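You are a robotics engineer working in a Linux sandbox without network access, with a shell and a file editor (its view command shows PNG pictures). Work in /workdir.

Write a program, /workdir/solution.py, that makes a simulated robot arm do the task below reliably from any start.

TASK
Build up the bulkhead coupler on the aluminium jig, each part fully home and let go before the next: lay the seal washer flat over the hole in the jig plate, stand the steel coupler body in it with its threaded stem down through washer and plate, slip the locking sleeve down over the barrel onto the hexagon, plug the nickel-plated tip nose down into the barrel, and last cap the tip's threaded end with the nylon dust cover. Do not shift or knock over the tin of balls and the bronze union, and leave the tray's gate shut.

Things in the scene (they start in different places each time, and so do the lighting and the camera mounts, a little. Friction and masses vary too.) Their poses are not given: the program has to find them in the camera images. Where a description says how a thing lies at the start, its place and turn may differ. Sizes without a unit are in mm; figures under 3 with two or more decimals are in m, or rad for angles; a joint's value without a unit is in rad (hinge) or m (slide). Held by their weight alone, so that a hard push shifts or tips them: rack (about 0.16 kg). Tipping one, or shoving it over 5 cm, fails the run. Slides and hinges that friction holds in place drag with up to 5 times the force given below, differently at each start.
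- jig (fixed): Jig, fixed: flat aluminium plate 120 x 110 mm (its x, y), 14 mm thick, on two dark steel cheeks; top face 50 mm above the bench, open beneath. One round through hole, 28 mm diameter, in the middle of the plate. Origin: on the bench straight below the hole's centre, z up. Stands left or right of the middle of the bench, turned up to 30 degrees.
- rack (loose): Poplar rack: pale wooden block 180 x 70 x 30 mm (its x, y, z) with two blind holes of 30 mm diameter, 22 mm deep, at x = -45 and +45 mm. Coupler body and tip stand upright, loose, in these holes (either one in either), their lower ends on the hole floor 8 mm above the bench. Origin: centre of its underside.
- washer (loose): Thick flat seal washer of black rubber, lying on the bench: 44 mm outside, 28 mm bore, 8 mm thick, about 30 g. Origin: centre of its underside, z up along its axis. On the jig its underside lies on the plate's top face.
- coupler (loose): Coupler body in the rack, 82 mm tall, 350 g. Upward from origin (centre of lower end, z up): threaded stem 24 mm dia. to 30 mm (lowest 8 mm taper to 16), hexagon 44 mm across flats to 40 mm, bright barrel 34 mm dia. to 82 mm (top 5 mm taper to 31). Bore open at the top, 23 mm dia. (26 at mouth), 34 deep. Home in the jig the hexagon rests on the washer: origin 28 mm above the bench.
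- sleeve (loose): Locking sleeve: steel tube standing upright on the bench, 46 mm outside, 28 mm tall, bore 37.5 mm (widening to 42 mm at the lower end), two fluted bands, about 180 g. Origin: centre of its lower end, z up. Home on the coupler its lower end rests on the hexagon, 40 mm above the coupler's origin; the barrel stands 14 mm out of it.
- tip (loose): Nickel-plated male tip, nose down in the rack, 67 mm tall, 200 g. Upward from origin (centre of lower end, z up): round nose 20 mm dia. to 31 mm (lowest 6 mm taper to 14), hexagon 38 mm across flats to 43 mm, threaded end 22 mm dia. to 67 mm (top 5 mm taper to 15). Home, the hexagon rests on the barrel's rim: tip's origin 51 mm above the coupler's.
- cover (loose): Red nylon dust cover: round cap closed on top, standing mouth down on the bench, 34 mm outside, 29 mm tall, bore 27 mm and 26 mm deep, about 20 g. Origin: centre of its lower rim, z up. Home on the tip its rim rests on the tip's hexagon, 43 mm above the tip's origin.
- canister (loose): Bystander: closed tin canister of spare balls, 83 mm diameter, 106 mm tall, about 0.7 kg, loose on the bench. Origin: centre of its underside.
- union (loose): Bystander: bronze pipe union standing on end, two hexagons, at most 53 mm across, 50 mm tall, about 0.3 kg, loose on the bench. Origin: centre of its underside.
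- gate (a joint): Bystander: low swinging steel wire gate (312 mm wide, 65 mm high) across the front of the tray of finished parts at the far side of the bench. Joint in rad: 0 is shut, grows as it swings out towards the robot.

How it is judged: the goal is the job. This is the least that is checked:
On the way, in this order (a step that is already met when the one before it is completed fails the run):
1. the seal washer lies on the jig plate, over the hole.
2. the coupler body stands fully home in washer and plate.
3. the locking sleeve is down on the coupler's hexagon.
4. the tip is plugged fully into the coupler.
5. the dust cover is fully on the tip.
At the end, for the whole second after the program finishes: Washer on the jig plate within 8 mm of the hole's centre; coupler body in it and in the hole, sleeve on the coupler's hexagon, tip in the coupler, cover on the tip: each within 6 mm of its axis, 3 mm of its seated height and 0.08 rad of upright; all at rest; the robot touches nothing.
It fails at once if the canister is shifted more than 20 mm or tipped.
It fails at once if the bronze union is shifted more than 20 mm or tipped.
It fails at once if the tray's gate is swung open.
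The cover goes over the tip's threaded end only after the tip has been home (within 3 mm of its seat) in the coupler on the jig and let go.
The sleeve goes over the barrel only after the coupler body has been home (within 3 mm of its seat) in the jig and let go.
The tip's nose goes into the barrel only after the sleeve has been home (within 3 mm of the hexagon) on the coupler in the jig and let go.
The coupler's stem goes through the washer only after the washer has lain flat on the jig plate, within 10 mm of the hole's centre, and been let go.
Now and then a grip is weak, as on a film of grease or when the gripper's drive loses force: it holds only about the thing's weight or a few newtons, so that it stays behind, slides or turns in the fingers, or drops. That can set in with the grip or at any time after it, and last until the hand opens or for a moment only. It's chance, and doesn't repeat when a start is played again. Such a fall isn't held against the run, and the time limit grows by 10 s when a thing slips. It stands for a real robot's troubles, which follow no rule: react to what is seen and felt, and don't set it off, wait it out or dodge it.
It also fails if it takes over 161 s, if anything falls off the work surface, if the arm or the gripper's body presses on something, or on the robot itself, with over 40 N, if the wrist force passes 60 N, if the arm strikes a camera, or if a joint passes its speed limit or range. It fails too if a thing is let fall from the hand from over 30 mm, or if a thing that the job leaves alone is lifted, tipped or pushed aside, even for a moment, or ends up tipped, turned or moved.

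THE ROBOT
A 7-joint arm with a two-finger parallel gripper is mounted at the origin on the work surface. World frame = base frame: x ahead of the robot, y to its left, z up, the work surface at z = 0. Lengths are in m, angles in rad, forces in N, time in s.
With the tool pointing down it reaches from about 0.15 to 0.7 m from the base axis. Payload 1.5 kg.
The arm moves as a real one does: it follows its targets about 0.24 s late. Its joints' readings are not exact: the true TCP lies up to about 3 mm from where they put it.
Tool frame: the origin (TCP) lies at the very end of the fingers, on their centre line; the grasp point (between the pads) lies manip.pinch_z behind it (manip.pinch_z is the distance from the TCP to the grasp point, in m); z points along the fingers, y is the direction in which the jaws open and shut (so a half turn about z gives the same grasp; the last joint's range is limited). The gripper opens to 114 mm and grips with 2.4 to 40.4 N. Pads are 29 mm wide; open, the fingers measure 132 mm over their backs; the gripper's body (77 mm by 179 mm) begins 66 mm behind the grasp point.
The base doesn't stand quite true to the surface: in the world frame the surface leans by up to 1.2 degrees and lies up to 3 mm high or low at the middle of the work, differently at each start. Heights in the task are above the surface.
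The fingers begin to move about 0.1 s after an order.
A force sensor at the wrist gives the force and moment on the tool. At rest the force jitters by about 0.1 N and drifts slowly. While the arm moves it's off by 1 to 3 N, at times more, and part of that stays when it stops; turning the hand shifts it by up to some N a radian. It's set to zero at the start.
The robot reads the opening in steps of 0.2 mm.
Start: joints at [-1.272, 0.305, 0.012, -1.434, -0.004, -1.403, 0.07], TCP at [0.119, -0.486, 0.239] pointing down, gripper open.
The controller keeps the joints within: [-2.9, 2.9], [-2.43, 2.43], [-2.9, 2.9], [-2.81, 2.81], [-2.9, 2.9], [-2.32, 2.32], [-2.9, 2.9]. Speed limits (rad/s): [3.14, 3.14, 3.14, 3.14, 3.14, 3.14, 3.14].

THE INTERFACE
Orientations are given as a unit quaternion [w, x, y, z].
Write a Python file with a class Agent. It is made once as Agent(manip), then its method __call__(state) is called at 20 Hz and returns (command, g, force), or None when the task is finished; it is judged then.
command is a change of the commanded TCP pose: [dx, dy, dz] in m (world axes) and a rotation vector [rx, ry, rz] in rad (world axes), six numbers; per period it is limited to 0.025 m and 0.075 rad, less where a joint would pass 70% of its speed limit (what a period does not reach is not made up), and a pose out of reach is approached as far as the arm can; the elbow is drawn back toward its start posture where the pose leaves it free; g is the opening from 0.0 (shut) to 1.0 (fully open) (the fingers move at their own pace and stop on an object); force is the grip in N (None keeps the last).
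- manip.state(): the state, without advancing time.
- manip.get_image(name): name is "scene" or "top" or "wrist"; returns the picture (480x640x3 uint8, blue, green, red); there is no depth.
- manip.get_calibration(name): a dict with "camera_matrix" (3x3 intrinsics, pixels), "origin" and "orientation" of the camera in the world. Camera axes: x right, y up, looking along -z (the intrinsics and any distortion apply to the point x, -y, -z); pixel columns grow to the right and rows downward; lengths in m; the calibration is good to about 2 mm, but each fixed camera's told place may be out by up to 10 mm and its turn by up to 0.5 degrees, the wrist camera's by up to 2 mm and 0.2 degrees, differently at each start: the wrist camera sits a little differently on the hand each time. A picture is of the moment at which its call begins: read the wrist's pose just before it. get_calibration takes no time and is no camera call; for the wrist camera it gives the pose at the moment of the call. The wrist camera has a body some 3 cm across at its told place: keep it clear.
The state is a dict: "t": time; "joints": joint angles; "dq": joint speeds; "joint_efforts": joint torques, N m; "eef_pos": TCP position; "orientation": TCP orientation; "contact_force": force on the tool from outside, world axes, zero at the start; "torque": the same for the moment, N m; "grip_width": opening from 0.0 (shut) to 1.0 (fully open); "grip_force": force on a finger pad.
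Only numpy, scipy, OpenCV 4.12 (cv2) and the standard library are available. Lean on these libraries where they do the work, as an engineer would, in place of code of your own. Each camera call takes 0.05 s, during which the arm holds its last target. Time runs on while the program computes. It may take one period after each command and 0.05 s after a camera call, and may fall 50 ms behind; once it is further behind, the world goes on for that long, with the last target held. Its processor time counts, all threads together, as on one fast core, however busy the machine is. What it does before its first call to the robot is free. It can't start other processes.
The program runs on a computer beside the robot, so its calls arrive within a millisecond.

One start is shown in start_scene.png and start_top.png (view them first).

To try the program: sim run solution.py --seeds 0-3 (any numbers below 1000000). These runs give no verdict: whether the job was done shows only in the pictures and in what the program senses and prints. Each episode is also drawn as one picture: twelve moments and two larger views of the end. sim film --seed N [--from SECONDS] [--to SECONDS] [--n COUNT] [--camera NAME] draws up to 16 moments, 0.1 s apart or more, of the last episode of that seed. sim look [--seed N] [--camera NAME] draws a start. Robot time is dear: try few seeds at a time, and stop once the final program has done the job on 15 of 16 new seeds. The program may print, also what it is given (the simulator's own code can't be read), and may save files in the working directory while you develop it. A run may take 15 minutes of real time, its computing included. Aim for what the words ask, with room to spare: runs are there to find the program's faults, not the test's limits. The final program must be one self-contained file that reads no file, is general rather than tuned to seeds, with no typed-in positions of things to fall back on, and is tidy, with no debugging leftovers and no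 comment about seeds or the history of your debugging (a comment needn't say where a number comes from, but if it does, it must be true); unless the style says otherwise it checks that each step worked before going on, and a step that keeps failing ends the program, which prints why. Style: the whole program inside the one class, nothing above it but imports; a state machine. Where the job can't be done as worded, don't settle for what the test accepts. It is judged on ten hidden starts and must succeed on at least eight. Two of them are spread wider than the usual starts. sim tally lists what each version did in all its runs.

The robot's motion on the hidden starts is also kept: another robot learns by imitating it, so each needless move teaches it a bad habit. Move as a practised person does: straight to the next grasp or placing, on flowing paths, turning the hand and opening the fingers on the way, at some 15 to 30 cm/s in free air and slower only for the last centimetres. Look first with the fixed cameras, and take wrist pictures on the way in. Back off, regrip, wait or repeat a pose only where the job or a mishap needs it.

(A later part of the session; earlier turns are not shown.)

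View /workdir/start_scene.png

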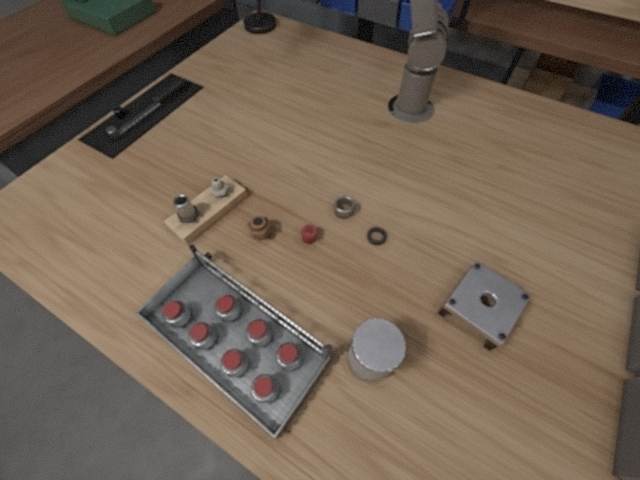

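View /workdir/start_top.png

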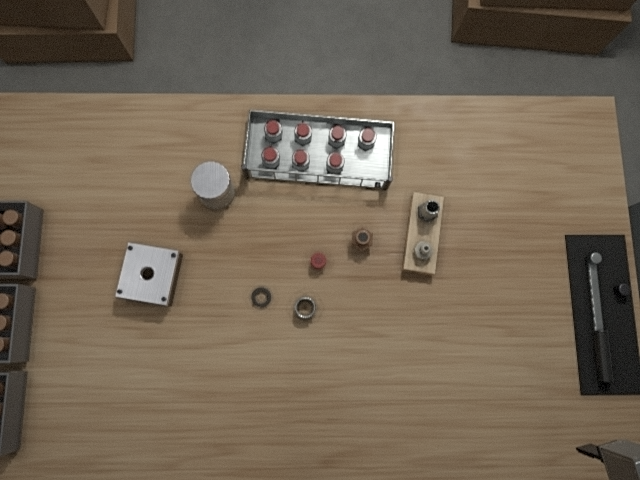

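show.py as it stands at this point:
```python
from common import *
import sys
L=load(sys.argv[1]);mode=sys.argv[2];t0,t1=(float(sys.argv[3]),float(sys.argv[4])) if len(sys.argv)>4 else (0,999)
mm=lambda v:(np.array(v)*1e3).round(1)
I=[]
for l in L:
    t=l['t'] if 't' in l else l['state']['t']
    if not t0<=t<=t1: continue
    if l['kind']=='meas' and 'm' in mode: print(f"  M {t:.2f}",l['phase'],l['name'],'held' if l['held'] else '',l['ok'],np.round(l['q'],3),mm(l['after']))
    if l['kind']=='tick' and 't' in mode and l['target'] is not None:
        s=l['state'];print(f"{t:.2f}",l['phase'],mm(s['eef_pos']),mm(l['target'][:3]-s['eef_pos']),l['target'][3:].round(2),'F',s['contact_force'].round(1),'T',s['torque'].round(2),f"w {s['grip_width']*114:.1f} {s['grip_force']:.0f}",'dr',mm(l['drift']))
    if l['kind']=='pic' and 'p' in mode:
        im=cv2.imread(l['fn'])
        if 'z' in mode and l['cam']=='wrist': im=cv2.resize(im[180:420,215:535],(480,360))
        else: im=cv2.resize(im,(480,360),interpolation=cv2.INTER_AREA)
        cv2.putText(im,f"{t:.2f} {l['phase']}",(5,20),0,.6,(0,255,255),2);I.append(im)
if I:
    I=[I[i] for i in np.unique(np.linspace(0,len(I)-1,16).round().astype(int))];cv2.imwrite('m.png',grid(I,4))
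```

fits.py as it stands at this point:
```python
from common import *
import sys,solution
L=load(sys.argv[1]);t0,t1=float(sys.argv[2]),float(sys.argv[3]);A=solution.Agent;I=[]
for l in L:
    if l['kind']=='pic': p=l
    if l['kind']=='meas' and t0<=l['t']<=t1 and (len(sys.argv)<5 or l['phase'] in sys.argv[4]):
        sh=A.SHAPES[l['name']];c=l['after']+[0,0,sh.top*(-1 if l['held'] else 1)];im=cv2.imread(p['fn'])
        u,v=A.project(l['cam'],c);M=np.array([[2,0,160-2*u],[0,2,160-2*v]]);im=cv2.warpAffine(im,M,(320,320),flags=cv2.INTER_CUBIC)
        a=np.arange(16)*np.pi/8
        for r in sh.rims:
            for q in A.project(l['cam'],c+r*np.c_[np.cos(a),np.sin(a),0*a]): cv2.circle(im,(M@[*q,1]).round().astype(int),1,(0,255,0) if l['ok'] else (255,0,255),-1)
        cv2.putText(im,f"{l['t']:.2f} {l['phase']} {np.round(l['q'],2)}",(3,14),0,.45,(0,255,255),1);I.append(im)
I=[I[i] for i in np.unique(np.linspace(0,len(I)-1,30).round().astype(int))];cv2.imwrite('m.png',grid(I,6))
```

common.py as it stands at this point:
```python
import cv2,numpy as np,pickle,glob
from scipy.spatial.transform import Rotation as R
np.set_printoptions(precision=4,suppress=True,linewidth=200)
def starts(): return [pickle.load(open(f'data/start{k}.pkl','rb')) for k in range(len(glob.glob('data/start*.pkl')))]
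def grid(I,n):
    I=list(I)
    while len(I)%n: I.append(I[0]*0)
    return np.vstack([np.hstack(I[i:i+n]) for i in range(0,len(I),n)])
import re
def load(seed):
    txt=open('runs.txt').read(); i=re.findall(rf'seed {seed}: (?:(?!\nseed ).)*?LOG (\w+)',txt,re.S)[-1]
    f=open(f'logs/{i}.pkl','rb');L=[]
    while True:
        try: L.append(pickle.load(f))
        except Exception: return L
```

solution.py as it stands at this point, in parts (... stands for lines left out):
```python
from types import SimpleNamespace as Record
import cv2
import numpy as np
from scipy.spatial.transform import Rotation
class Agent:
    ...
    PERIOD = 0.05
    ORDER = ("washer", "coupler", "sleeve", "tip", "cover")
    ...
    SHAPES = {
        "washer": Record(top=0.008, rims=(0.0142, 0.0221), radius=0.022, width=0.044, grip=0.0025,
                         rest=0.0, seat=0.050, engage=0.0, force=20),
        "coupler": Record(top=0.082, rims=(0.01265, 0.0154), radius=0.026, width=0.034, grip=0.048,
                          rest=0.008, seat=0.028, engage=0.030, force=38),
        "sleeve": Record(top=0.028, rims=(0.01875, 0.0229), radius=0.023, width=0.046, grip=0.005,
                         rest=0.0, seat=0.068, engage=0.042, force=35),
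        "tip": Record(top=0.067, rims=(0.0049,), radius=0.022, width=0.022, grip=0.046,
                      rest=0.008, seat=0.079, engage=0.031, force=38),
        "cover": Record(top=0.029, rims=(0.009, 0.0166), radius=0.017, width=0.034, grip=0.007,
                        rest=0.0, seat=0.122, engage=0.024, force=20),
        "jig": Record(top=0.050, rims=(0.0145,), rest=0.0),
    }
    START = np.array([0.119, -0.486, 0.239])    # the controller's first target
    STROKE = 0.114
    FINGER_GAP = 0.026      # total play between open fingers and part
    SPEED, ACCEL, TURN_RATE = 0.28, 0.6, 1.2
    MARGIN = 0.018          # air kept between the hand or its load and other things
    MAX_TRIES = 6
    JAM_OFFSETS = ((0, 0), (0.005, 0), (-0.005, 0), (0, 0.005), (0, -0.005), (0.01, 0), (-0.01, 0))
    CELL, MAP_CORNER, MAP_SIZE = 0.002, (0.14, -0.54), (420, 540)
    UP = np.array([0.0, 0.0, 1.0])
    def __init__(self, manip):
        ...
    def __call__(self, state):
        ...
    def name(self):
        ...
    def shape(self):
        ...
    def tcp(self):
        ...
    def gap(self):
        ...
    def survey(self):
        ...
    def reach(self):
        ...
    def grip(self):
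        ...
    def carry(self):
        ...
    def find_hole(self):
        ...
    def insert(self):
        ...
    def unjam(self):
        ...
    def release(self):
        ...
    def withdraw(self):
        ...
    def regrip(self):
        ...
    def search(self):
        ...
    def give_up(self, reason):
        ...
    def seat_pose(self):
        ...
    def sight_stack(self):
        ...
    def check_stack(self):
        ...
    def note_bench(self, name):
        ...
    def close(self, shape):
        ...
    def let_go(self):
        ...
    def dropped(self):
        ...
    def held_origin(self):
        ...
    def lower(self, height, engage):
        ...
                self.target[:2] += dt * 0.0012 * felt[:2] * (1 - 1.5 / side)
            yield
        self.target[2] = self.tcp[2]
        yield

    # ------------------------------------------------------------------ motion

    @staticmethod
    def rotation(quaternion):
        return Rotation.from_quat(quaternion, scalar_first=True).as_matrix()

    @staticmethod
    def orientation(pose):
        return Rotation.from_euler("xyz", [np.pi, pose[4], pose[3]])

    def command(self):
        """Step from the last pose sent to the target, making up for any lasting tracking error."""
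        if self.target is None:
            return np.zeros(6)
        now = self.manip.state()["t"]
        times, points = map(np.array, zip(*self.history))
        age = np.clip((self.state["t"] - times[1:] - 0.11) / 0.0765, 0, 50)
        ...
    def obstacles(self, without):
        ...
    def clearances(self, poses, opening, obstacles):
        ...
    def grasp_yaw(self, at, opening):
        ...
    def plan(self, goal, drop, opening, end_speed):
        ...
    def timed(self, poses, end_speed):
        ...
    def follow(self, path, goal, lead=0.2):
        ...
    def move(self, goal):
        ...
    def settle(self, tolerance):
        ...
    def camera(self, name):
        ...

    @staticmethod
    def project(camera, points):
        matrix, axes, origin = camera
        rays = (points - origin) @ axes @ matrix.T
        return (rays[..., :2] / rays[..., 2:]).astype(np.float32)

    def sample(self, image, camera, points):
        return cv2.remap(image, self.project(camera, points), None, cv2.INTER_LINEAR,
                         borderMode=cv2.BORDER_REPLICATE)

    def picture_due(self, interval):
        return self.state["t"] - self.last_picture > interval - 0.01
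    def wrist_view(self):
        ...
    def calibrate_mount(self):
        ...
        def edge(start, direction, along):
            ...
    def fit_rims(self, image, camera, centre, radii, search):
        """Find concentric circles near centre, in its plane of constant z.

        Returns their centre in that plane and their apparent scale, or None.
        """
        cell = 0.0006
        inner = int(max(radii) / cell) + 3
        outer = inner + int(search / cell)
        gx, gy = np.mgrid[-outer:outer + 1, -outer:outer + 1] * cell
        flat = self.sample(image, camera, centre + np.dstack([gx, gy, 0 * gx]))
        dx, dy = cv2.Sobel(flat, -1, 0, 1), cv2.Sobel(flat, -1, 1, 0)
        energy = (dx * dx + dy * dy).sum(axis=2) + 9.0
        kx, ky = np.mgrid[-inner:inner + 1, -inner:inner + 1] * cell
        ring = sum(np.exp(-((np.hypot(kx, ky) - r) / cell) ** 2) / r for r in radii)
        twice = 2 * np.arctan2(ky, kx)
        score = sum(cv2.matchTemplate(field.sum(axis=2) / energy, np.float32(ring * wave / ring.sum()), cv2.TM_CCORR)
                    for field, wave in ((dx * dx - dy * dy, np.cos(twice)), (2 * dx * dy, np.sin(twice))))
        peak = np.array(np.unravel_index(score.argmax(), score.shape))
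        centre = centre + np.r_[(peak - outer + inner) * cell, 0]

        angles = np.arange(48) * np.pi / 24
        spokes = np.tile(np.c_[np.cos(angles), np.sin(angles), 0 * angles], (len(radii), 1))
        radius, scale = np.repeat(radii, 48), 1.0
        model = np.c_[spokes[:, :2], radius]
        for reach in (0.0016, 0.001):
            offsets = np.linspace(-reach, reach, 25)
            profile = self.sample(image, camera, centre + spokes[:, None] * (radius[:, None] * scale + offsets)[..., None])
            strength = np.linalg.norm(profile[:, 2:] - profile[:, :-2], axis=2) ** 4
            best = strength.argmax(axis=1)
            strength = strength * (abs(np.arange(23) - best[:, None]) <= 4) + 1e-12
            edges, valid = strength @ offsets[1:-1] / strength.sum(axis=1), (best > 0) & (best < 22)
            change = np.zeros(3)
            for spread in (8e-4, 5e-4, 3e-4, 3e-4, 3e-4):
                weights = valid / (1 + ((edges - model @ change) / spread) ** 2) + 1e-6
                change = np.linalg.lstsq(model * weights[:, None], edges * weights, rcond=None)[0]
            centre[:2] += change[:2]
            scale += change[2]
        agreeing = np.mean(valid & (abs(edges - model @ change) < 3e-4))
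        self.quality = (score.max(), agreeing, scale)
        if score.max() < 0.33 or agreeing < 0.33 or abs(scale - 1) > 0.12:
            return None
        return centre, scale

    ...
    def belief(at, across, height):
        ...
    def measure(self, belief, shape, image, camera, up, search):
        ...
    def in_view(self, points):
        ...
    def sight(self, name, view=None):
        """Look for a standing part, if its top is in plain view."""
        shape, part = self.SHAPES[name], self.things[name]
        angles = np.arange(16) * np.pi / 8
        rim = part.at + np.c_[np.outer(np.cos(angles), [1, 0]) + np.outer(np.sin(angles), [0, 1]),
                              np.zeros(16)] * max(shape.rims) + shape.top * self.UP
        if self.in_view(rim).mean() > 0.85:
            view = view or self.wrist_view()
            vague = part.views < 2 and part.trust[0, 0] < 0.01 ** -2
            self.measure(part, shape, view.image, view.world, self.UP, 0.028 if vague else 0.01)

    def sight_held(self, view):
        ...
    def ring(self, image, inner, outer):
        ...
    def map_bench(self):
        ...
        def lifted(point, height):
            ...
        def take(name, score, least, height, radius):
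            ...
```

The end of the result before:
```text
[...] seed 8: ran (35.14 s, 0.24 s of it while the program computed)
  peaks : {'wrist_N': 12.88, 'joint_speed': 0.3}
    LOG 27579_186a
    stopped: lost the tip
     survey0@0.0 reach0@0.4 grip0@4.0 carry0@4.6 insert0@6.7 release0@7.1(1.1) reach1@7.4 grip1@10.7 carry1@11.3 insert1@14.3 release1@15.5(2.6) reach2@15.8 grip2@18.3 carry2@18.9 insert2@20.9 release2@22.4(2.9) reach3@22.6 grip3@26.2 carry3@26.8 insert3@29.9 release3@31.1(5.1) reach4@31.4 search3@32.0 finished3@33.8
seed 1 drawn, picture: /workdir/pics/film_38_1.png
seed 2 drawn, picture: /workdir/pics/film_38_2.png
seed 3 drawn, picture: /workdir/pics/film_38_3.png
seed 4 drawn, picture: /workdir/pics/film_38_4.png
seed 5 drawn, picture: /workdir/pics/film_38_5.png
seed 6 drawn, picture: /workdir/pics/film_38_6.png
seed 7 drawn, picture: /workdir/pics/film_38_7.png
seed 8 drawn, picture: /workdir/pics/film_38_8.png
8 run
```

```bash
cd /workdir; python3 show.py 1 m 17 20; python3 show.py 1 p 17 21; cp m.png m1.png; python3 show.py 8 m | grep -v "carry.*held"; python3 show.py 4 mt 11.5 12.8;python3 show.py 2 mt 38.8 40.9; python3 fits.py 8 3 33 grip,insert,reach
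```

View /workdir/m1.png

View /workdir/pics/film_38_2.png

```text
  M 17.21 reach coupler  True [0.69  0.688 1.014] [ 562.9 -295.3   32.1]
  M 17.36 reach coupler  True [0.665 0.667 1.013] [ 563.  -295.3   32.2]
  M 17.51 reach coupler  True [0.663 0.646 1.011] [ 563.1 -295.3   32.3]
  M 17.66 reach coupler  True [0.623 0.594 1.011] [ 563.  -295.3   32.4]
  M 17.81 reach coupler  True [0.642 0.698 1.01 ] [ 562.9 -295.3   32.3]
  M 19.31 reach sleeve  False [0.611 0.292 1.007] [424.5  36.    2.3]
  M 2.84 reach washer  True [0.536 0.375 0.977] [556.   42.8  -3.6]
  M 3.04 reach washer  True [0.619 0.479 1.021] [555.7  42.2  -0.8]
  M 3.24 reach washer  True [0.689 0.552 1.014] [555.6  42.1   0.5]
  M 3.44 reach washer  True [0.802 0.677 0.997] [555.4  41.9   1.9]
  M 3.64 reach washer  True [0.814 0.76  0.992] [555.3  41.8   2.4]
  M 3.84 reach washer  True [0.79  0.76  0.989] [555.2  41.7   2.6]
  M 4.64 grip washer held True [0.715 0.688 0.989] [ 0.  -0.8  1.8]
  M 5.39 carry jig  True [0.85  0.542 0.99 ] [440.5 193.1   0.6]
  M 5.54 carry jig  True [0.887 0.521 0.996] [440.3 193.3   0.2]
  M 5.69 carry jig  True [0.906 0.688 0.991] [440.7 193.1   0.8]
  M 5.84 carry jig  True [0.911 0.583 0.991] [441.  193.1   1.2]
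  M 7.14 insert washer held True [0.696 0.573 1.003] [-0.3 -0.7  2.2]
  M 7.44 reach washer  True [0.785 0.719 1.   ] [441.7 192.9  52.3]
  M 7.59 reach washer  True [0.779 0.698 1.   ] [441.7 192.9  52.3]
  M 7.74 reach washer  True [0.776 0.74  1.001] [441.7 192.9  52.3]
  M 7.89 reach washer  True [0.766 0.708 1.002] [441.7 192.9  52.4]
  M 9.69 reach coupler  True [0.648 0.385 1.006] [ 424.3 -308.3    9.7]
  M 9.89 reach coupler  True [0.643 0.51  1.017] [ 424.4 -306.6   11.8]
  M 10.09 reach coupler  True [0.634 0.594 1.005] [ 424.4 -305.7   13.1]
  M 10.29 reach coupler  True [0.643 0.635 1.002] [ 424.4 -305.3   13.4]
  M 11.34 grip coupler held True [0.572 0.594 1.002] [ 0.5 -1.1 48.1]
  M 15.49 insert coupler held True [0.647 0.708 1.012] [ 0.4 -1.1 48. ]
  M 15.79 reach coupler  True [0.678 0.729 1.   ] [442.  193.1  32.6]
  M 15.94 reach coupler  True [0.663 0.656 0.996] [442.1 193.1  32.6]
  M 16.09 reach coupler  True [0.686 0.708 1.001] [442.1 193.   32.6]
  M 16.24 reach coupler  True [0.702 0.729 0.998] [442.1 192.9  32.5]
  M 16.39 reach coupler  True [0.742 0.719 1.001] [442.1 192.7  32.3]
  M 17.29 reach sleeve  True [0.746 0.5   0.998] [481.7 -48.1   3.8]
  M 17.49 reach sleeve  True [0.726 0.417 0.992] [481.6 -48.2   3.4]
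  M 17.69 reach sleeve  True [0.722 0.448 1.001] [481.5 -47.5   4.2]
  M 17.89 reach sleeve  True [0.692 0.417 1.015] [481.5 -46.5   5.4]
  M 18.94 grip sleeve held True [0.582 0.365 1.002] [ 0.6 -0.9  5.1]
  M 22.64 reach coupler  True [0.632 0.615 1.003] [442.  193.   32.3]
  M 22.79 reach coupler  True [0.638 0.646 1.005] [442.  193.   32.4]
  M 22.94 reach coupler  True [0.628 0.656 1.005] [442.  193.   32.4]
  M 23.09 reach coupler  True [0.668 0.708 1.002] [442.  192.9  32.4]
  M 23.24 reach coupler  True [0.676 0.646 1.008] [442.  192.7  32.3]
  M 25.24 reach tip  True [0.917 0.604 0.932] [ 500.8 -352.    11.8]
  M 25.44 reach tip  True [0.933 0.979 1.009] [ 500.6 -350.6   13.8]
  M 25.64 reach tip  True [0.917 1.    1.006] [ 500.6 -349.8   14.9]
  M 25.84 reach tip  True [0.897 1.    1.   ] [ 500.6 -349.5   15.2]
  M 26.79 grip tip held True [0.858 0.917 0.996] [ 0.6 -1.3 45.7]
  M 31.14 insert tip held True [0.85  1.    1.027] [ 0.6 -1.3 45.3]
  M 31.44 reach tip  True [0.84  0.958 1.003] [443.1 192.7  86.2]
  M 31.59 reach tip  True [0.88  0.979 1.006] [443.1 192.7  86.2]
  M 31.74 reach tip  True [0.875 0.979 1.009] [443.1 192.7  86.2]
  M 31.89 reach tip  True [0.888 1.    1.004] [443.1 192.5  86.1]
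11.53 grip [ 552.5 -294.    62.7] [-0.5  0.  -0.2] [0.46 0.  ] F [1.4 0.1 0.4] T [ 0.03 -0.04 -0.01] w 32.8 38 dr [-0.   0.3 -0.4]
  M 11.57 grip coupler held True [0.584 0.604 1.02 ] [-0.2 -0.8 48.1]
11.57 carry [ 552.5 -294.    62.8] [-0.5  0.1  1.9] [0.46 0.  ] F [ 1.3 -0.1  0.4] T [ 0.02 -0.04  0.01] w 32.8 38 dr [-0.   0.3 -0.4]
11.68 carry [ 552.5 -294.    62.8] [-0.5  0.1  9.6] [0.46 0.  ] F [ 1.4 -0.1  1.3] T [ 0.03 -0.05  0.01] w 32.8 38 dr [ 0.   0.3 -0.4]
11.72 carry [ 552.7 -294.1   62.7] [-0.7  0.1 15.9] [0.46 0.  ] F [1.7 0.2 1.1] T [ 0.04 -0.05  0.  ] w 32.8 27 dr [ 0.   0.3 -0.4]
11.78 carry [ 552.7 -294.    62.7] [-0.7  0.1 23.6] [0.46 0.  ] F [ 1.7 -0.1  0.7] T [ 0.   -0.06  0.  ] w 33.0 21 dr [ 0.1  0.3 -0.4]
  M 11.82 carry coupler held True [0.543 0.583 1.031] [-0.  -0.9 47.2]
11.82 carry [ 552.7 -294.    62.7] [-0.7  0.1 31.6] [0.46 0.  ] F [ 1.8 -0.2  1. ] T [-0.01 -0.09  0.  ] w 33.0 20 dr [ 0.1  0.2 -0.5]
11.93 carry [ 549.3 -292.1   65.2] [ 2.3 -0.4 39.9] [0.46 0.  ] F [ 0.5 -0.3 -3.7] T [-0.02 -0.07  0.04] w 32.8 38 dr [ 0.   0.3 -0.6]
11.97 carry [ 549.3 -291.9   68.8] [ 1.8  3.1 39.5] [0.46 0.  ] F [ 3.  -0.3 -4.2] T [-0.02 -0.09  0.03] w 32.8 38 dr [-0.   0.3 -0.6]
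12.03 carry [ 549.4 -291.8   74.2] [ 0.8  9.  36.5] [0.46 0.  ] F [ 1.2 -0.9 -4. ] T [ 0.01 -0.04  0.01] w 32.8 38 dr [-0.   0.3 -0.7]
  M 12.07 carry coupler held True [0.566 0.646 1.01 ] [-0.1 -0.9 48.6]
12.07 carry [ 549.7 -292.    81.1] [-0.6 16.9 31.5] [0.46 0.  ] F [ 1.4 -0.1 -3.8] T [ 0.   -0.04  0.01] w 32.8 38 dr [-0.   0.3 -0.7]
12.18 carry [ 550.4 -291.6   95. ] [-4.3 36.7 21.4] [0.46 0.  ] F [ 0.9 -0.5 -2.4] T [-0.1  -0.05  0.02] w 32.8 38 dr [-0.1  0.3 -0.7]
12.22 carry [ 550.2 -289.7  100.3] [-5.9 47.2 17.7] [0.46 0.  ] F [ 1.1 -0.7 -3.9] T [-0.02 -0.05  0.03] w 32.8 38 dr [-0.1  0.3 -0.7]
12.28 carry [ 550.1 -286.9  104.8] [-7.8 58.  14.6] [0.46 0.  ] F [ 1.6 -0.1 -3.5] T [-0.09  0.02  0.02] w 32.8 38 dr [-0.1  0.3 -0.7]
  M 12.32 carry coupler held True [0.579 0.615 1.021] [-0.1 -1.  48.5]
12.32 carry [ 550.7 -282.   109.2] [-10.4  66.9  11.5] [0.46 0.  ] F [ 2.4 -1.  -2.1] T [-0.24 -0.18  0.  ] w 32.8 38 dr [-0.1  0.3 -0.7]
12.43 carry [ 547.6 -260.1  115.3] [-11.3  72.6   7.6] [0.46 0.  ] F [ 0.6 -1.4 -3. ] T [-0.07 -0.    0.01] w 32.8 38 dr [-0.1  0.3 -0.7]
12.47 carry [ 546.5 -247.5  117.1] [-12.3  73.8   6.9] [0.46 0.  ] F [ 0.1  0.2 -3.3] T [0.13 0.09 0.01] w 32.8 38 dr [-0.1  0.3 -0.7]
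12.53 carry [ 547.2 -236.6  118.7] [-14.9  76.7   6.4] [0.46 0.  ] F [ 1.7 -1.6 -4. ] T [-0.   -0.03  0.02] w 32.8 38 dr [-0.   0.3 -0.7]
  M 12.57 carry coupler held True [0.563 0.583 1.02 ] [-0.1 -0.9 48.6]
12.57 carry [ 547.4 -225.4  120.4] [-17.1  79.4   5.7] [0.46 0.  ] F [ 3.4 -0.6 -4.2] T [-0.07 -0.29  0.02] w 32.8 38 dr [-0.   0.3 -0.7]
12.68 carry [ 539.9 -199.5  123.9] [-13.7  81.1   4.2] [0.46 0.  ] F [ 1.8  1.1 -2.9] T [-0.06  0.06  0.01] w 32.8 38 dr [-0.   0.3 -0.7]
12.72 carry [ 538.  -185.   124.8] [-13.8  80.4   4.2] [0.46 0.  ] F [-0.3  1.9 -4.1] T [0.14 0.09 0.02] w 32.8 38 dr [-0.   0.4 -0.7]
12.78 carry [ 538.1 -172.   125.8] [-16.   81.3   4.1] [0.46 0.  ] F [ 1.7 -0.3 -3.6] T [-0.02 -0.03  0.01] w 32.8 38 dr [-0.   0.4 -0.7]
38.80 carry [406.3 206.1 159.6] [-33.4  71.7  34.1] [1.09 0.  ] F [-0.9  0.7 -2.3] T [-0.07 -0.01  0.  ] w 33.2 20 dr [ 0.1  0.4 -0.5]
38.85 carry [400.6 219.9 165. ] [-31.5  66.3  31.7] [1.09 0.  ] F [ 0.  -0.2 -1.5] T [ 0.05 -0.06 -0.04] w 33.2 20 dr [ 0.1  0.4 -0.5]
38.90 carry [394.6 231.6 170.1] [-28.8  62.1  28.7] [1.09 0.  ] F [-2.1  1.2 -0.7] T [ 0.08  0.07 -0.01] w 33.2 20 dr [ 0.1  0.4 -0.5]
  M 38.95 carry cover held True [0.482 0.646 1.003] [-0.  -0.7  7.8]
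38.95 carry [390.3 241.5 175.5] [-27.3  58.4  24.1] [1.09 0.  ] F [-0.5 -0.9  0.6] T [0.04 0.07 0.  ] w 33.3 5 dr [ 0.1  0.4 -0.5]
39.05 carry [381.4 263.1 185.2] [-21.9  44.8  10.8] [1.09 0.  ] F [-1.7 -0.9  0.9] T [0.04 0.01 0.  ] w 33.7 2 dr [ 0.1  0.4 -0.5]
39.10 carry [375.9 273.8 188.8] [-17.1  35.6   2.7] [1.09 0.  ] F [-1.1  1.3 -1.4] T [0.14 0.11 0.01] w 33.0 20 dr [ 0.1  0.4 -0.5]
39.15 carry [372.5 281.1 191.7] [-13.8  28.6  -5.1] [1.09 0.  ] F [-0.3  0.9 -0.7] T [ 0.04  0.02 -0.01] w 33.0 20 dr [ 0.1  0.4 -0.5]
  M 39.20 carry cover held True [0.465 0.646 0.988] [ 0.1 -0.7 10.2]
39.20 carry [369.8 287.3 194. ] [-11.1  22.4 -11.7] [1.09 0.  ] F [-1.   0.4  0.5] T [0.   0.   0.02] w 33.0 20 dr [ 0.1  0.4 -0.5]
39.30 carry [364.1 298.1 193.7] [ -5.4  11.6 -17.1] [1.09 0.  ] F [-1.3  0.6 -0.1] T [0.05 0.07 0.01] w 33.0 20 dr [ 0.2  0.4 -0.5]
39.35 carry [362.5 301.4 192.3] [ -3.8   8.3 -18.3] [1.09 0.  ] F [-0.5  0.2  0.2] T [0.02 0.06 0.02] w 33.0 20 dr [ 0.2  0.4 -0.5]
39.40 carry [362.2 304.4 190.7] [ -3.5   5.2 -19.1] [1.09 0.  ] F [-0.8  0.9  0.2] T [ 0.02  0.04 -0.  ] w 33.0 20 dr [ 0.2  0.4 -0.5]
  M 39.45 carry cover held True [0.464 0.667 1.003] [ 0.1 -0.7 10.2]
39.45 carry [362.4 307.3 188.4] [ -3.8   2.4 -18.9] [1.09 0.  ] F [0.6 1.4 0.4] T [ 0.06 -0.02  0.  ] w 33.0 20 dr [ 0.2  0.4 -0.5]
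39.55 carry [360.4 309.8 181.7] [ -1.7  -0.1 -15.6] [1.09 0.  ] F [-0.7  1.  -1. ] T [0.06 0.04 0.01] w 33.0 20 dr [ 0.2  0.4 -0.5]
39.60 carry [359.8 310.1 178.7] [ -1.2  -0.4 -13.6] [1.09 0.  ] F [-1.8  0.4 -0.4] T [ 0.03  0.05 -0.  ] w 33.0 20 dr [ 0.2  0.4 -0.5]
39.65 insert [359.6 310.1 176.1] [ -1.   -0.4 -12.5] [1.09 0.  ] F [-0.5  0.1  0.2] T [0.03 0.02 0.01] w 33.0 20 dr [ 0.2  0.4 -0.5]
39.70 insert [359.5 310.  173.6] [ -0.9  -0.3 -11.5] [1.09 0.  ] F [-0.8  0.6 -0.3] T [0.01 0.01 0.  ] w 33.0 20 dr [ 0.2  0.4 -0.5]
39.75 insert [359.4 309.8 171.2] [ -0.8  -0.1 -10.6] [1.09 0.  ] F [-0.9  0.6 -0.2] T [ 0.01  0.02 -0.  ] w 33.0 20 dr [ 0.2  0.4 -0.5]
39.80 insert [359.3 309.7 169.1] [ -0.7  -0.  -10. ] [1.09 0.  ] F [-0.9  0.7  0.6] T [0.02 0.01 0.  ] w 33.0 20 dr [ 0.2  0.4 -0.5]
39.85 insert [359.2 309.7 167.1] [-0.5 -0.  -9.5] [1.09 0.  ] F [-0.8  0.7 -0.5] T [ 0.02  0.03 -0.  ] w 33.0 20 dr [ 0.2  0.4 -0.5]
39.90 insert [359.1 309.7 165.3] [-0.4 -0.  -9.2] [1.09 0.  ] F [-1.1  0.4 -0.4] T [0.02 0.02 0.01] w 33.0 20 dr [ 0.2  0.4 -0.5]
39.95 insert [359.  309.7 163.6] [-0.3 -0.  -9. ] [1.09 0.  ] F [-1.3  0.7  0.1] T [0.01 0.01 0.01] w 33.0 20 dr [ 0.2  0.4 -0.5]
40.00 insert [358.9 309.7 162. ] [-0.3 -0.  -8.9] [1.09 0.  ] F [-1.1  0.4  0.1] T [ 0.01  0.01 -0.  ] w 33.0 20 dr [ 0.2  0.4 -0.5]
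40.05 insert [358.9 309.7 160.4] [-0.2 -0.1 -8.8] [1.09 0.  ] F [-1.6  0.   0.1] T [ 0.02  0.02 -0.  ] w 33.0 20 dr [ 0.2  0.4 -0.5]
40.10 insert [358.8 309.7 158.8] [-0.2 -0.  -8.7] [1.09 0.  ] F [-1.2  0.5  0. ] T [ 0.03  0.02 -0.01] w 33.0 20 dr [ 0.2  0.4 -0.5]
40.15 insert [358.8 309.7 157.3] [-0.2 -0.1 -8.7] [1.09 0.  ] F [-0.7 -0.1 -0.2] T [ 0.02  0.01 -0.01] w 33.0 20 dr [ 0.2  0.4 -0.5]
40.20 insert [358.8 309.7 155.7] [-0.1 -0.  -9.9] [1.09 0.  ] F [-0.8 -0.   0. ] T [0.02 0.03 0.01] w 33.0 20 dr [ 0.2  0.4 -0.5]
40.25 insert [358.7 309.7 154.2] [ -0.1  -0.1 -10.8] [1.09 0.  ] F [-0.4  0.6 -0.2] T [ 0.02  0.   -0.01] w 33.0 20 dr [ 0.2  0.4 -0.5]
40.30 insert [358.7 309.7 152.6] [ -0.1  -0.1 -11.2] [1.09 0.  ] F [-0.8  0.9 -0.5] T [ 0.01  0.02 -0.01] w 33.0 20 dr [ 0.2  0.4 -0.5]
40.35 insert [358.8 309.7 150.9] [ -0.1  -0.1 -11. ] [1.09 0.  ] F [-0.8  0.5 -0.3] T [0.02 0.01 0.01] w 33.0 20 dr [ 0.2  0.4 -0.5]
40.40 insert [358.7 309.7 149. ] [ -0.1  -0.1 -10.3] [1.09 0.  ] F [-0.1  0.4 -0.5] T [ 0.03  0.01 -0.01] w 33.0 20 dr [ 0.2  0.4 -0.5]
40.45 insert [358.7 309.7 147. ] [-0.1 -0.  -9.3] [1.09 0.  ] F [-0.9  1.2 -0.3] T [ 0.02  0.03 -0.01] w 33.0 20 dr [ 0.2  0.4 -0.5]
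40.50 insert [358.7 309.7 145. ] [-0.  -0.  -8.1] [1.09 0.  ] F [-1.6  0.8 -0.7] T [0.02 0.02 0.01] w 33.0 20 dr [ 0.2  0.4 -0.5]
40.55 insert [358.6 309.7 143.3] [-0.  -0.  -7.1] [1.09 0.  ] F [-1.   0.7 -0.3] T [0.03 0.02 0.  ] w 33.0 20 dr [ 0.2  0.4 -0.5]
40.60 insert [358.7 309.7 141.7] [-0.  -0.  -6.2] [1.09 0.  ] F [-0.8  0.3 -0.5] T [ 0.01  0.02 -0.01] w 33.0 20 dr [ 0.2  0.4 -0.5]
40.65 insert [358.6 309.7 140.3] [-0.  -0.  -5.5] [1.09 0.  ] F [-0.8  0.9 -0.3] T [0.02 0.03 0.  ] w 33.0 20 dr [ 0.2  0.4 -0.5]
40.70 insert [358.7 309.7 139.1] [-0. -0. -5.] [1.09 0.  ] F [-0.9  0.7 -0.2] T [0.03 0.02 0.01] w 33.0 20 dr [ 0.2  0.4 -0.5]
40.75 insert [358.7 309.7 138.6] [-0.1 -0.1  0. ] [1.09 0.  ] F [-0.9  0.7  3.6] T [ 0.03  0.14 -0.  ] w 33.0 20 dr [ 0.2  0.4 -0.5]
  M 40.80 insert cover held True [0.47  0.604 1.006] [ 0.1 -0.8 10. ]
40.80 release [358.7 309.7 138.5] [-0.  -0.   0.1] [1.09 0.  ] F [-1.   1.   6.1] T [0.08 0.17 0.01] w 33.0 20 dr [ 0.2  0.4 -0.5]
40.90 release [358.6 309.7 138.5] [ 0.  -0.   0.1] [1.09 0.  ] F [-1.   0.9  6.7] T [ 0.11  0.14 -0.01] w 33.0 20 dr [ 0.2  0.4 -0.5]
```

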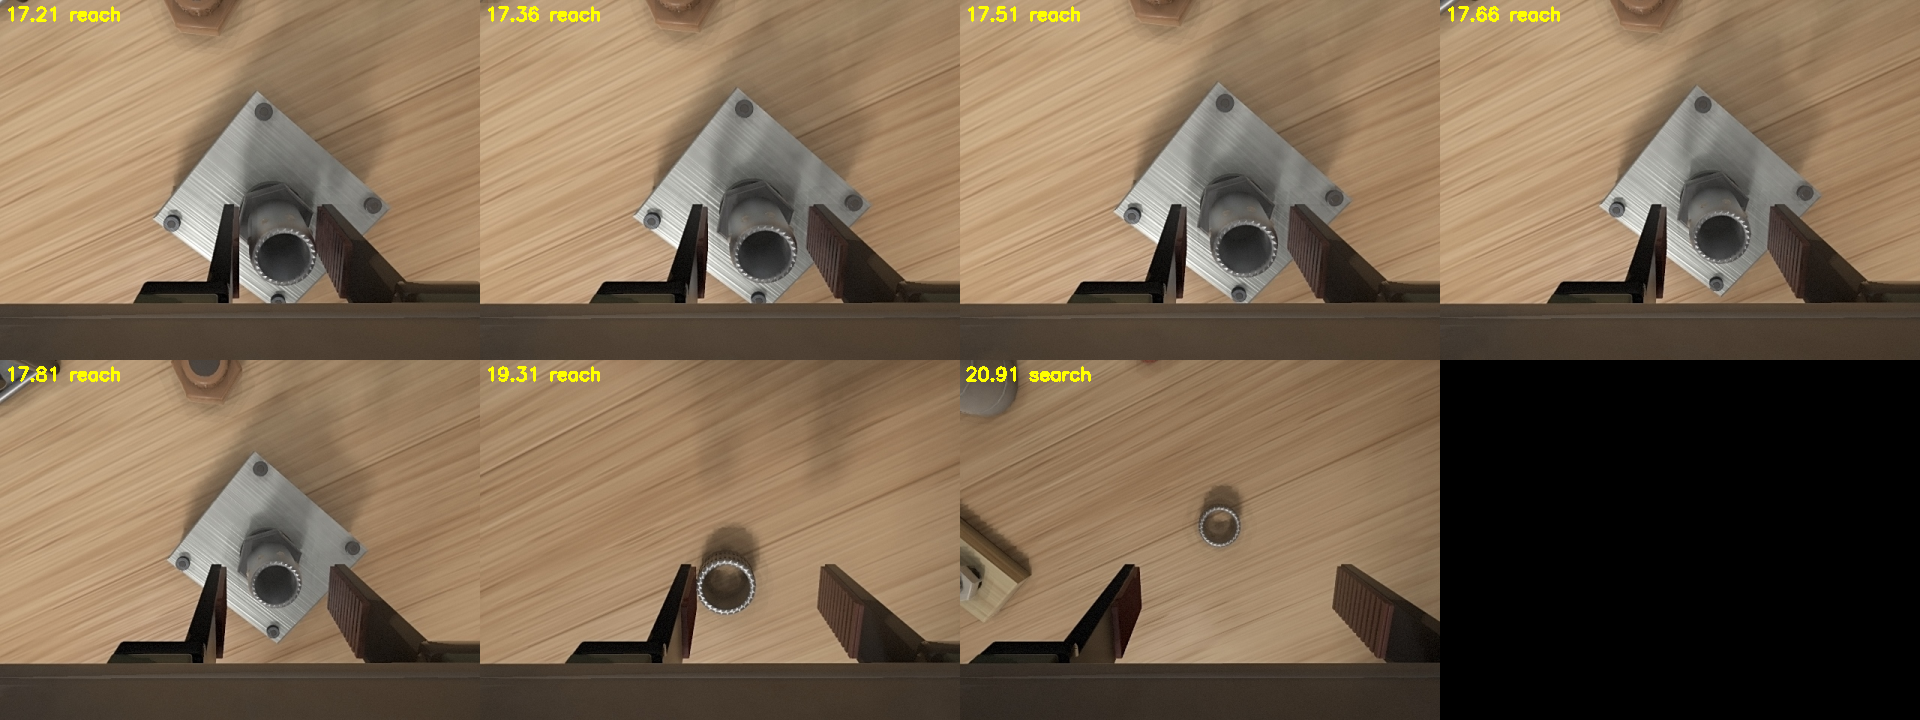

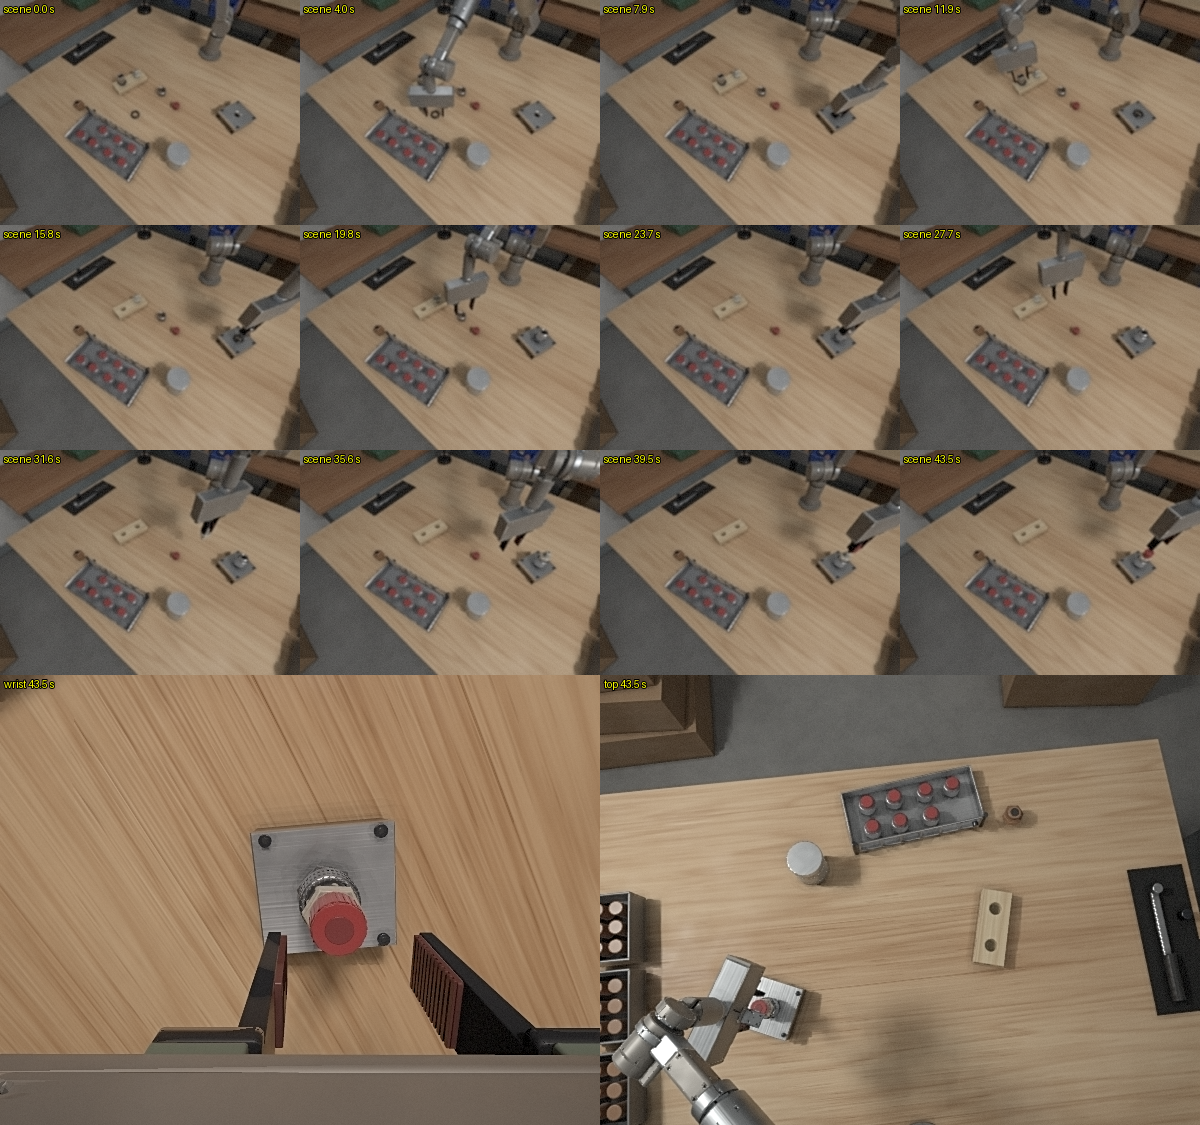

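```bash
cd /workdir; cat > ev.py <<'E'
from common import *
import solution,sys,os
A=solution.Agent
def collect(seeds):
    out=[]
    for sd in seeds:
        L=load(sd);zc={};prev=None
        for l in L:
            if l['kind']=='tick':
                if l['phase']=='release' and prev!='release': zc[A.ORDER[l['step']]]=l['state']['eef_pos'][2]
                prev=l['phase']
        M=[]
        for l in L:
            if l['kind']=='pic':p=l
            if l['kind']=='meas': M.append((l,p))
        out.append((sd,zc,M))
    return out
def prep(fn): return cv2.GaussianBlur(np.sqrt(cv2.imread(fn).astype(np.float32)),(0,0),0.7)
if __name__=='__main__':
    a=A(None);C=collect(range(2,9));T=[]
    for sd,zc,M in C:
        row=[]
        for n in A.ORDER:
            sh=A.SHAPES[n];zs=[];Q=[]
            H=[(l,p) for l,p in M if l['name']==n and l['held'] and l['phase'] in('carry','grip')]
            last=H[-1][0]['after'] if H else None
            for l,p in H:
                if abs(l['after'][2]-last[2])>.001: continue
                f=a.fit_rims(prep(p['fn']),l['cam'],l['after']-[0,0,sh.top],sh.rims,.008);Q.append(a.quality)
                if f: zs.append(l['cam'][2][2]+(f[0][2]-l['cam'][2][2])/f[1]+sh.top)
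            if n in zc and zs: row.append([(zc[n]-sh.seat-np.median(zs))*1e3,np.std(zs)*1e3,np.min(Q,0)[1],(zc[n]-sh.seat-last[2])*1e3])
            else: row.append([np.nan]*4)
        T.append(row)
    T=np.array(T)
    for k in (0,3):
        E=T[...,k]-np.nanmean(T[:,:3,k],1)[:,None];print(E.round(1),np.nanmean(E,0).round(2),np.nanstd(E,0).round(2),sep='\n')
    print('sd',np.nanmean(T[...,1],0).round(2),'minq',np.nanmin(T[...,2],0).round(2))
E
python3 ev.py
python3 - <<'E'
s=open('solution.py').read()
s=s.replace('''        angles = np.arange(48) * np.pi / 24
        spokes = np.tile(np.c_[np.cos(angles), np.sin(angles), 0 * angles], (len(radii), 1))
        radius, scale = np.repeat(radii, 48), 1.0
        model = np.c_[spokes[:, :2], radius]
''','''        # Refine on the edges along 24 spokes, each averaged over its sector to smooth out facets.
        spokes = np.tile(self.circle(192), (len(radii), 1))
        radius, scale = np.repeat(radii, 192), 1.0
        model = np.c_[spokes[:, :2], radius].reshape(-1, 8, 3).mean(axis=1)
''')
s=s.replace('''            strength = np.linalg.norm(profile''','''            profile = profile.reshape(-1, 8, 25, 3).mean(axis=1)
            strength = np.linalg.norm(profile''')
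s=s.replace('''    def sample(self''','''    @staticmethod
    def circle(count):
        angles = np.arange(count) * 2 * np.pi / count
        return np.c_[np.cos(angles), np.sin(angles), 0 * angles]

    def sample(self''')
i=s.index("        angles = np.arange(16)");j=s.index("        if self.in_view(rim)")
s=s[:i]+"        rim = part.at + max(shape.rims) * self.circle(16) + shape.top * self.UP\n"+s[j:]
open('solution.py','w').write(s)
E
python3 ev.py
```

```text
[[-1.4  1.4  0.   4.9  0.3]
 [-1.1  1.2 -0.1  0.6 -7.4]
 [-1.3  1.   0.3  3.9  0.1]
 [-3.1  1.9  1.1  3.7  0.6]
 [-1.1  0.9  0.3  4.5 -2.8]
 [-1.6  1.4  0.2  2.2  0.7]
 [-1.9  0.8  1.1  3.4  nan]]
[-1.65  1.23  0.41  3.31 -1.41]
[0.63 0.36 0.48 1.37 2.95]
[[ 0.2  0.3 -0.4  3.1  1.6]
 [-0.2  0.5 -0.3  0.7 -7.5]
 [-1.   0.8  0.2  0.9  0.6]
 [-2.2  0.8  1.4  0.1  0.1]
 [-0.3  0.5 -0.2  0.1 -1.4]
 [-1.3  1.   0.3 -0.2  1.7]
 [-1.3  0.4  0.9  2.9  nan]]
[-0.88  0.62  0.26  1.08 -0.81]
[0.76 0.24 0.61 1.25 3.16]
sd [0.43 0.43 0.44 0.57 0.25] minq [0.52 0.32 0.27 0.9  0.44]
[[-1.2  1.2  0.1  5.1 -0.2]
 [-1.   1.2 -0.2  0.9 -7. ]
 [-1.7  0.8  0.9  3.4  0.1]
 [-3.1  1.9  1.2  3.9  0.4]
 [-0.9  1.4 -0.4  4.8 -2.4]
 [-1.4  1.4 -0.   2.3  0.4]
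 [-2.1  1.   1.1  3.3  nan]]
[-1.65  1.29  0.36  3.38 -1.44]
[0.71 0.33 0.62 1.35 2.66]
[[ 0.2  0.3 -0.4  3.1  1.6]
 [-0.2  0.5 -0.3  0.7 -7.5]
 [-1.   0.8  0.2  0.9  0.6]
 [-2.2  0.8  1.4  0.1  0.1]
 [-0.3  0.5 -0.2  0.1 -1.4]
 [-1.3  1.   0.3 -0.2  1.7]
 [-1.3  0.4  0.9  2.9  nan]]
[-0.88  0.62  0.26  1.08 -0.81]
[0.76 0.24 0.61 1.25 3.16]
sd [0.42 0.32 0.86 0.55 0.28] minq [0.46 0.46 0.29 0.92 0.4 ]
```

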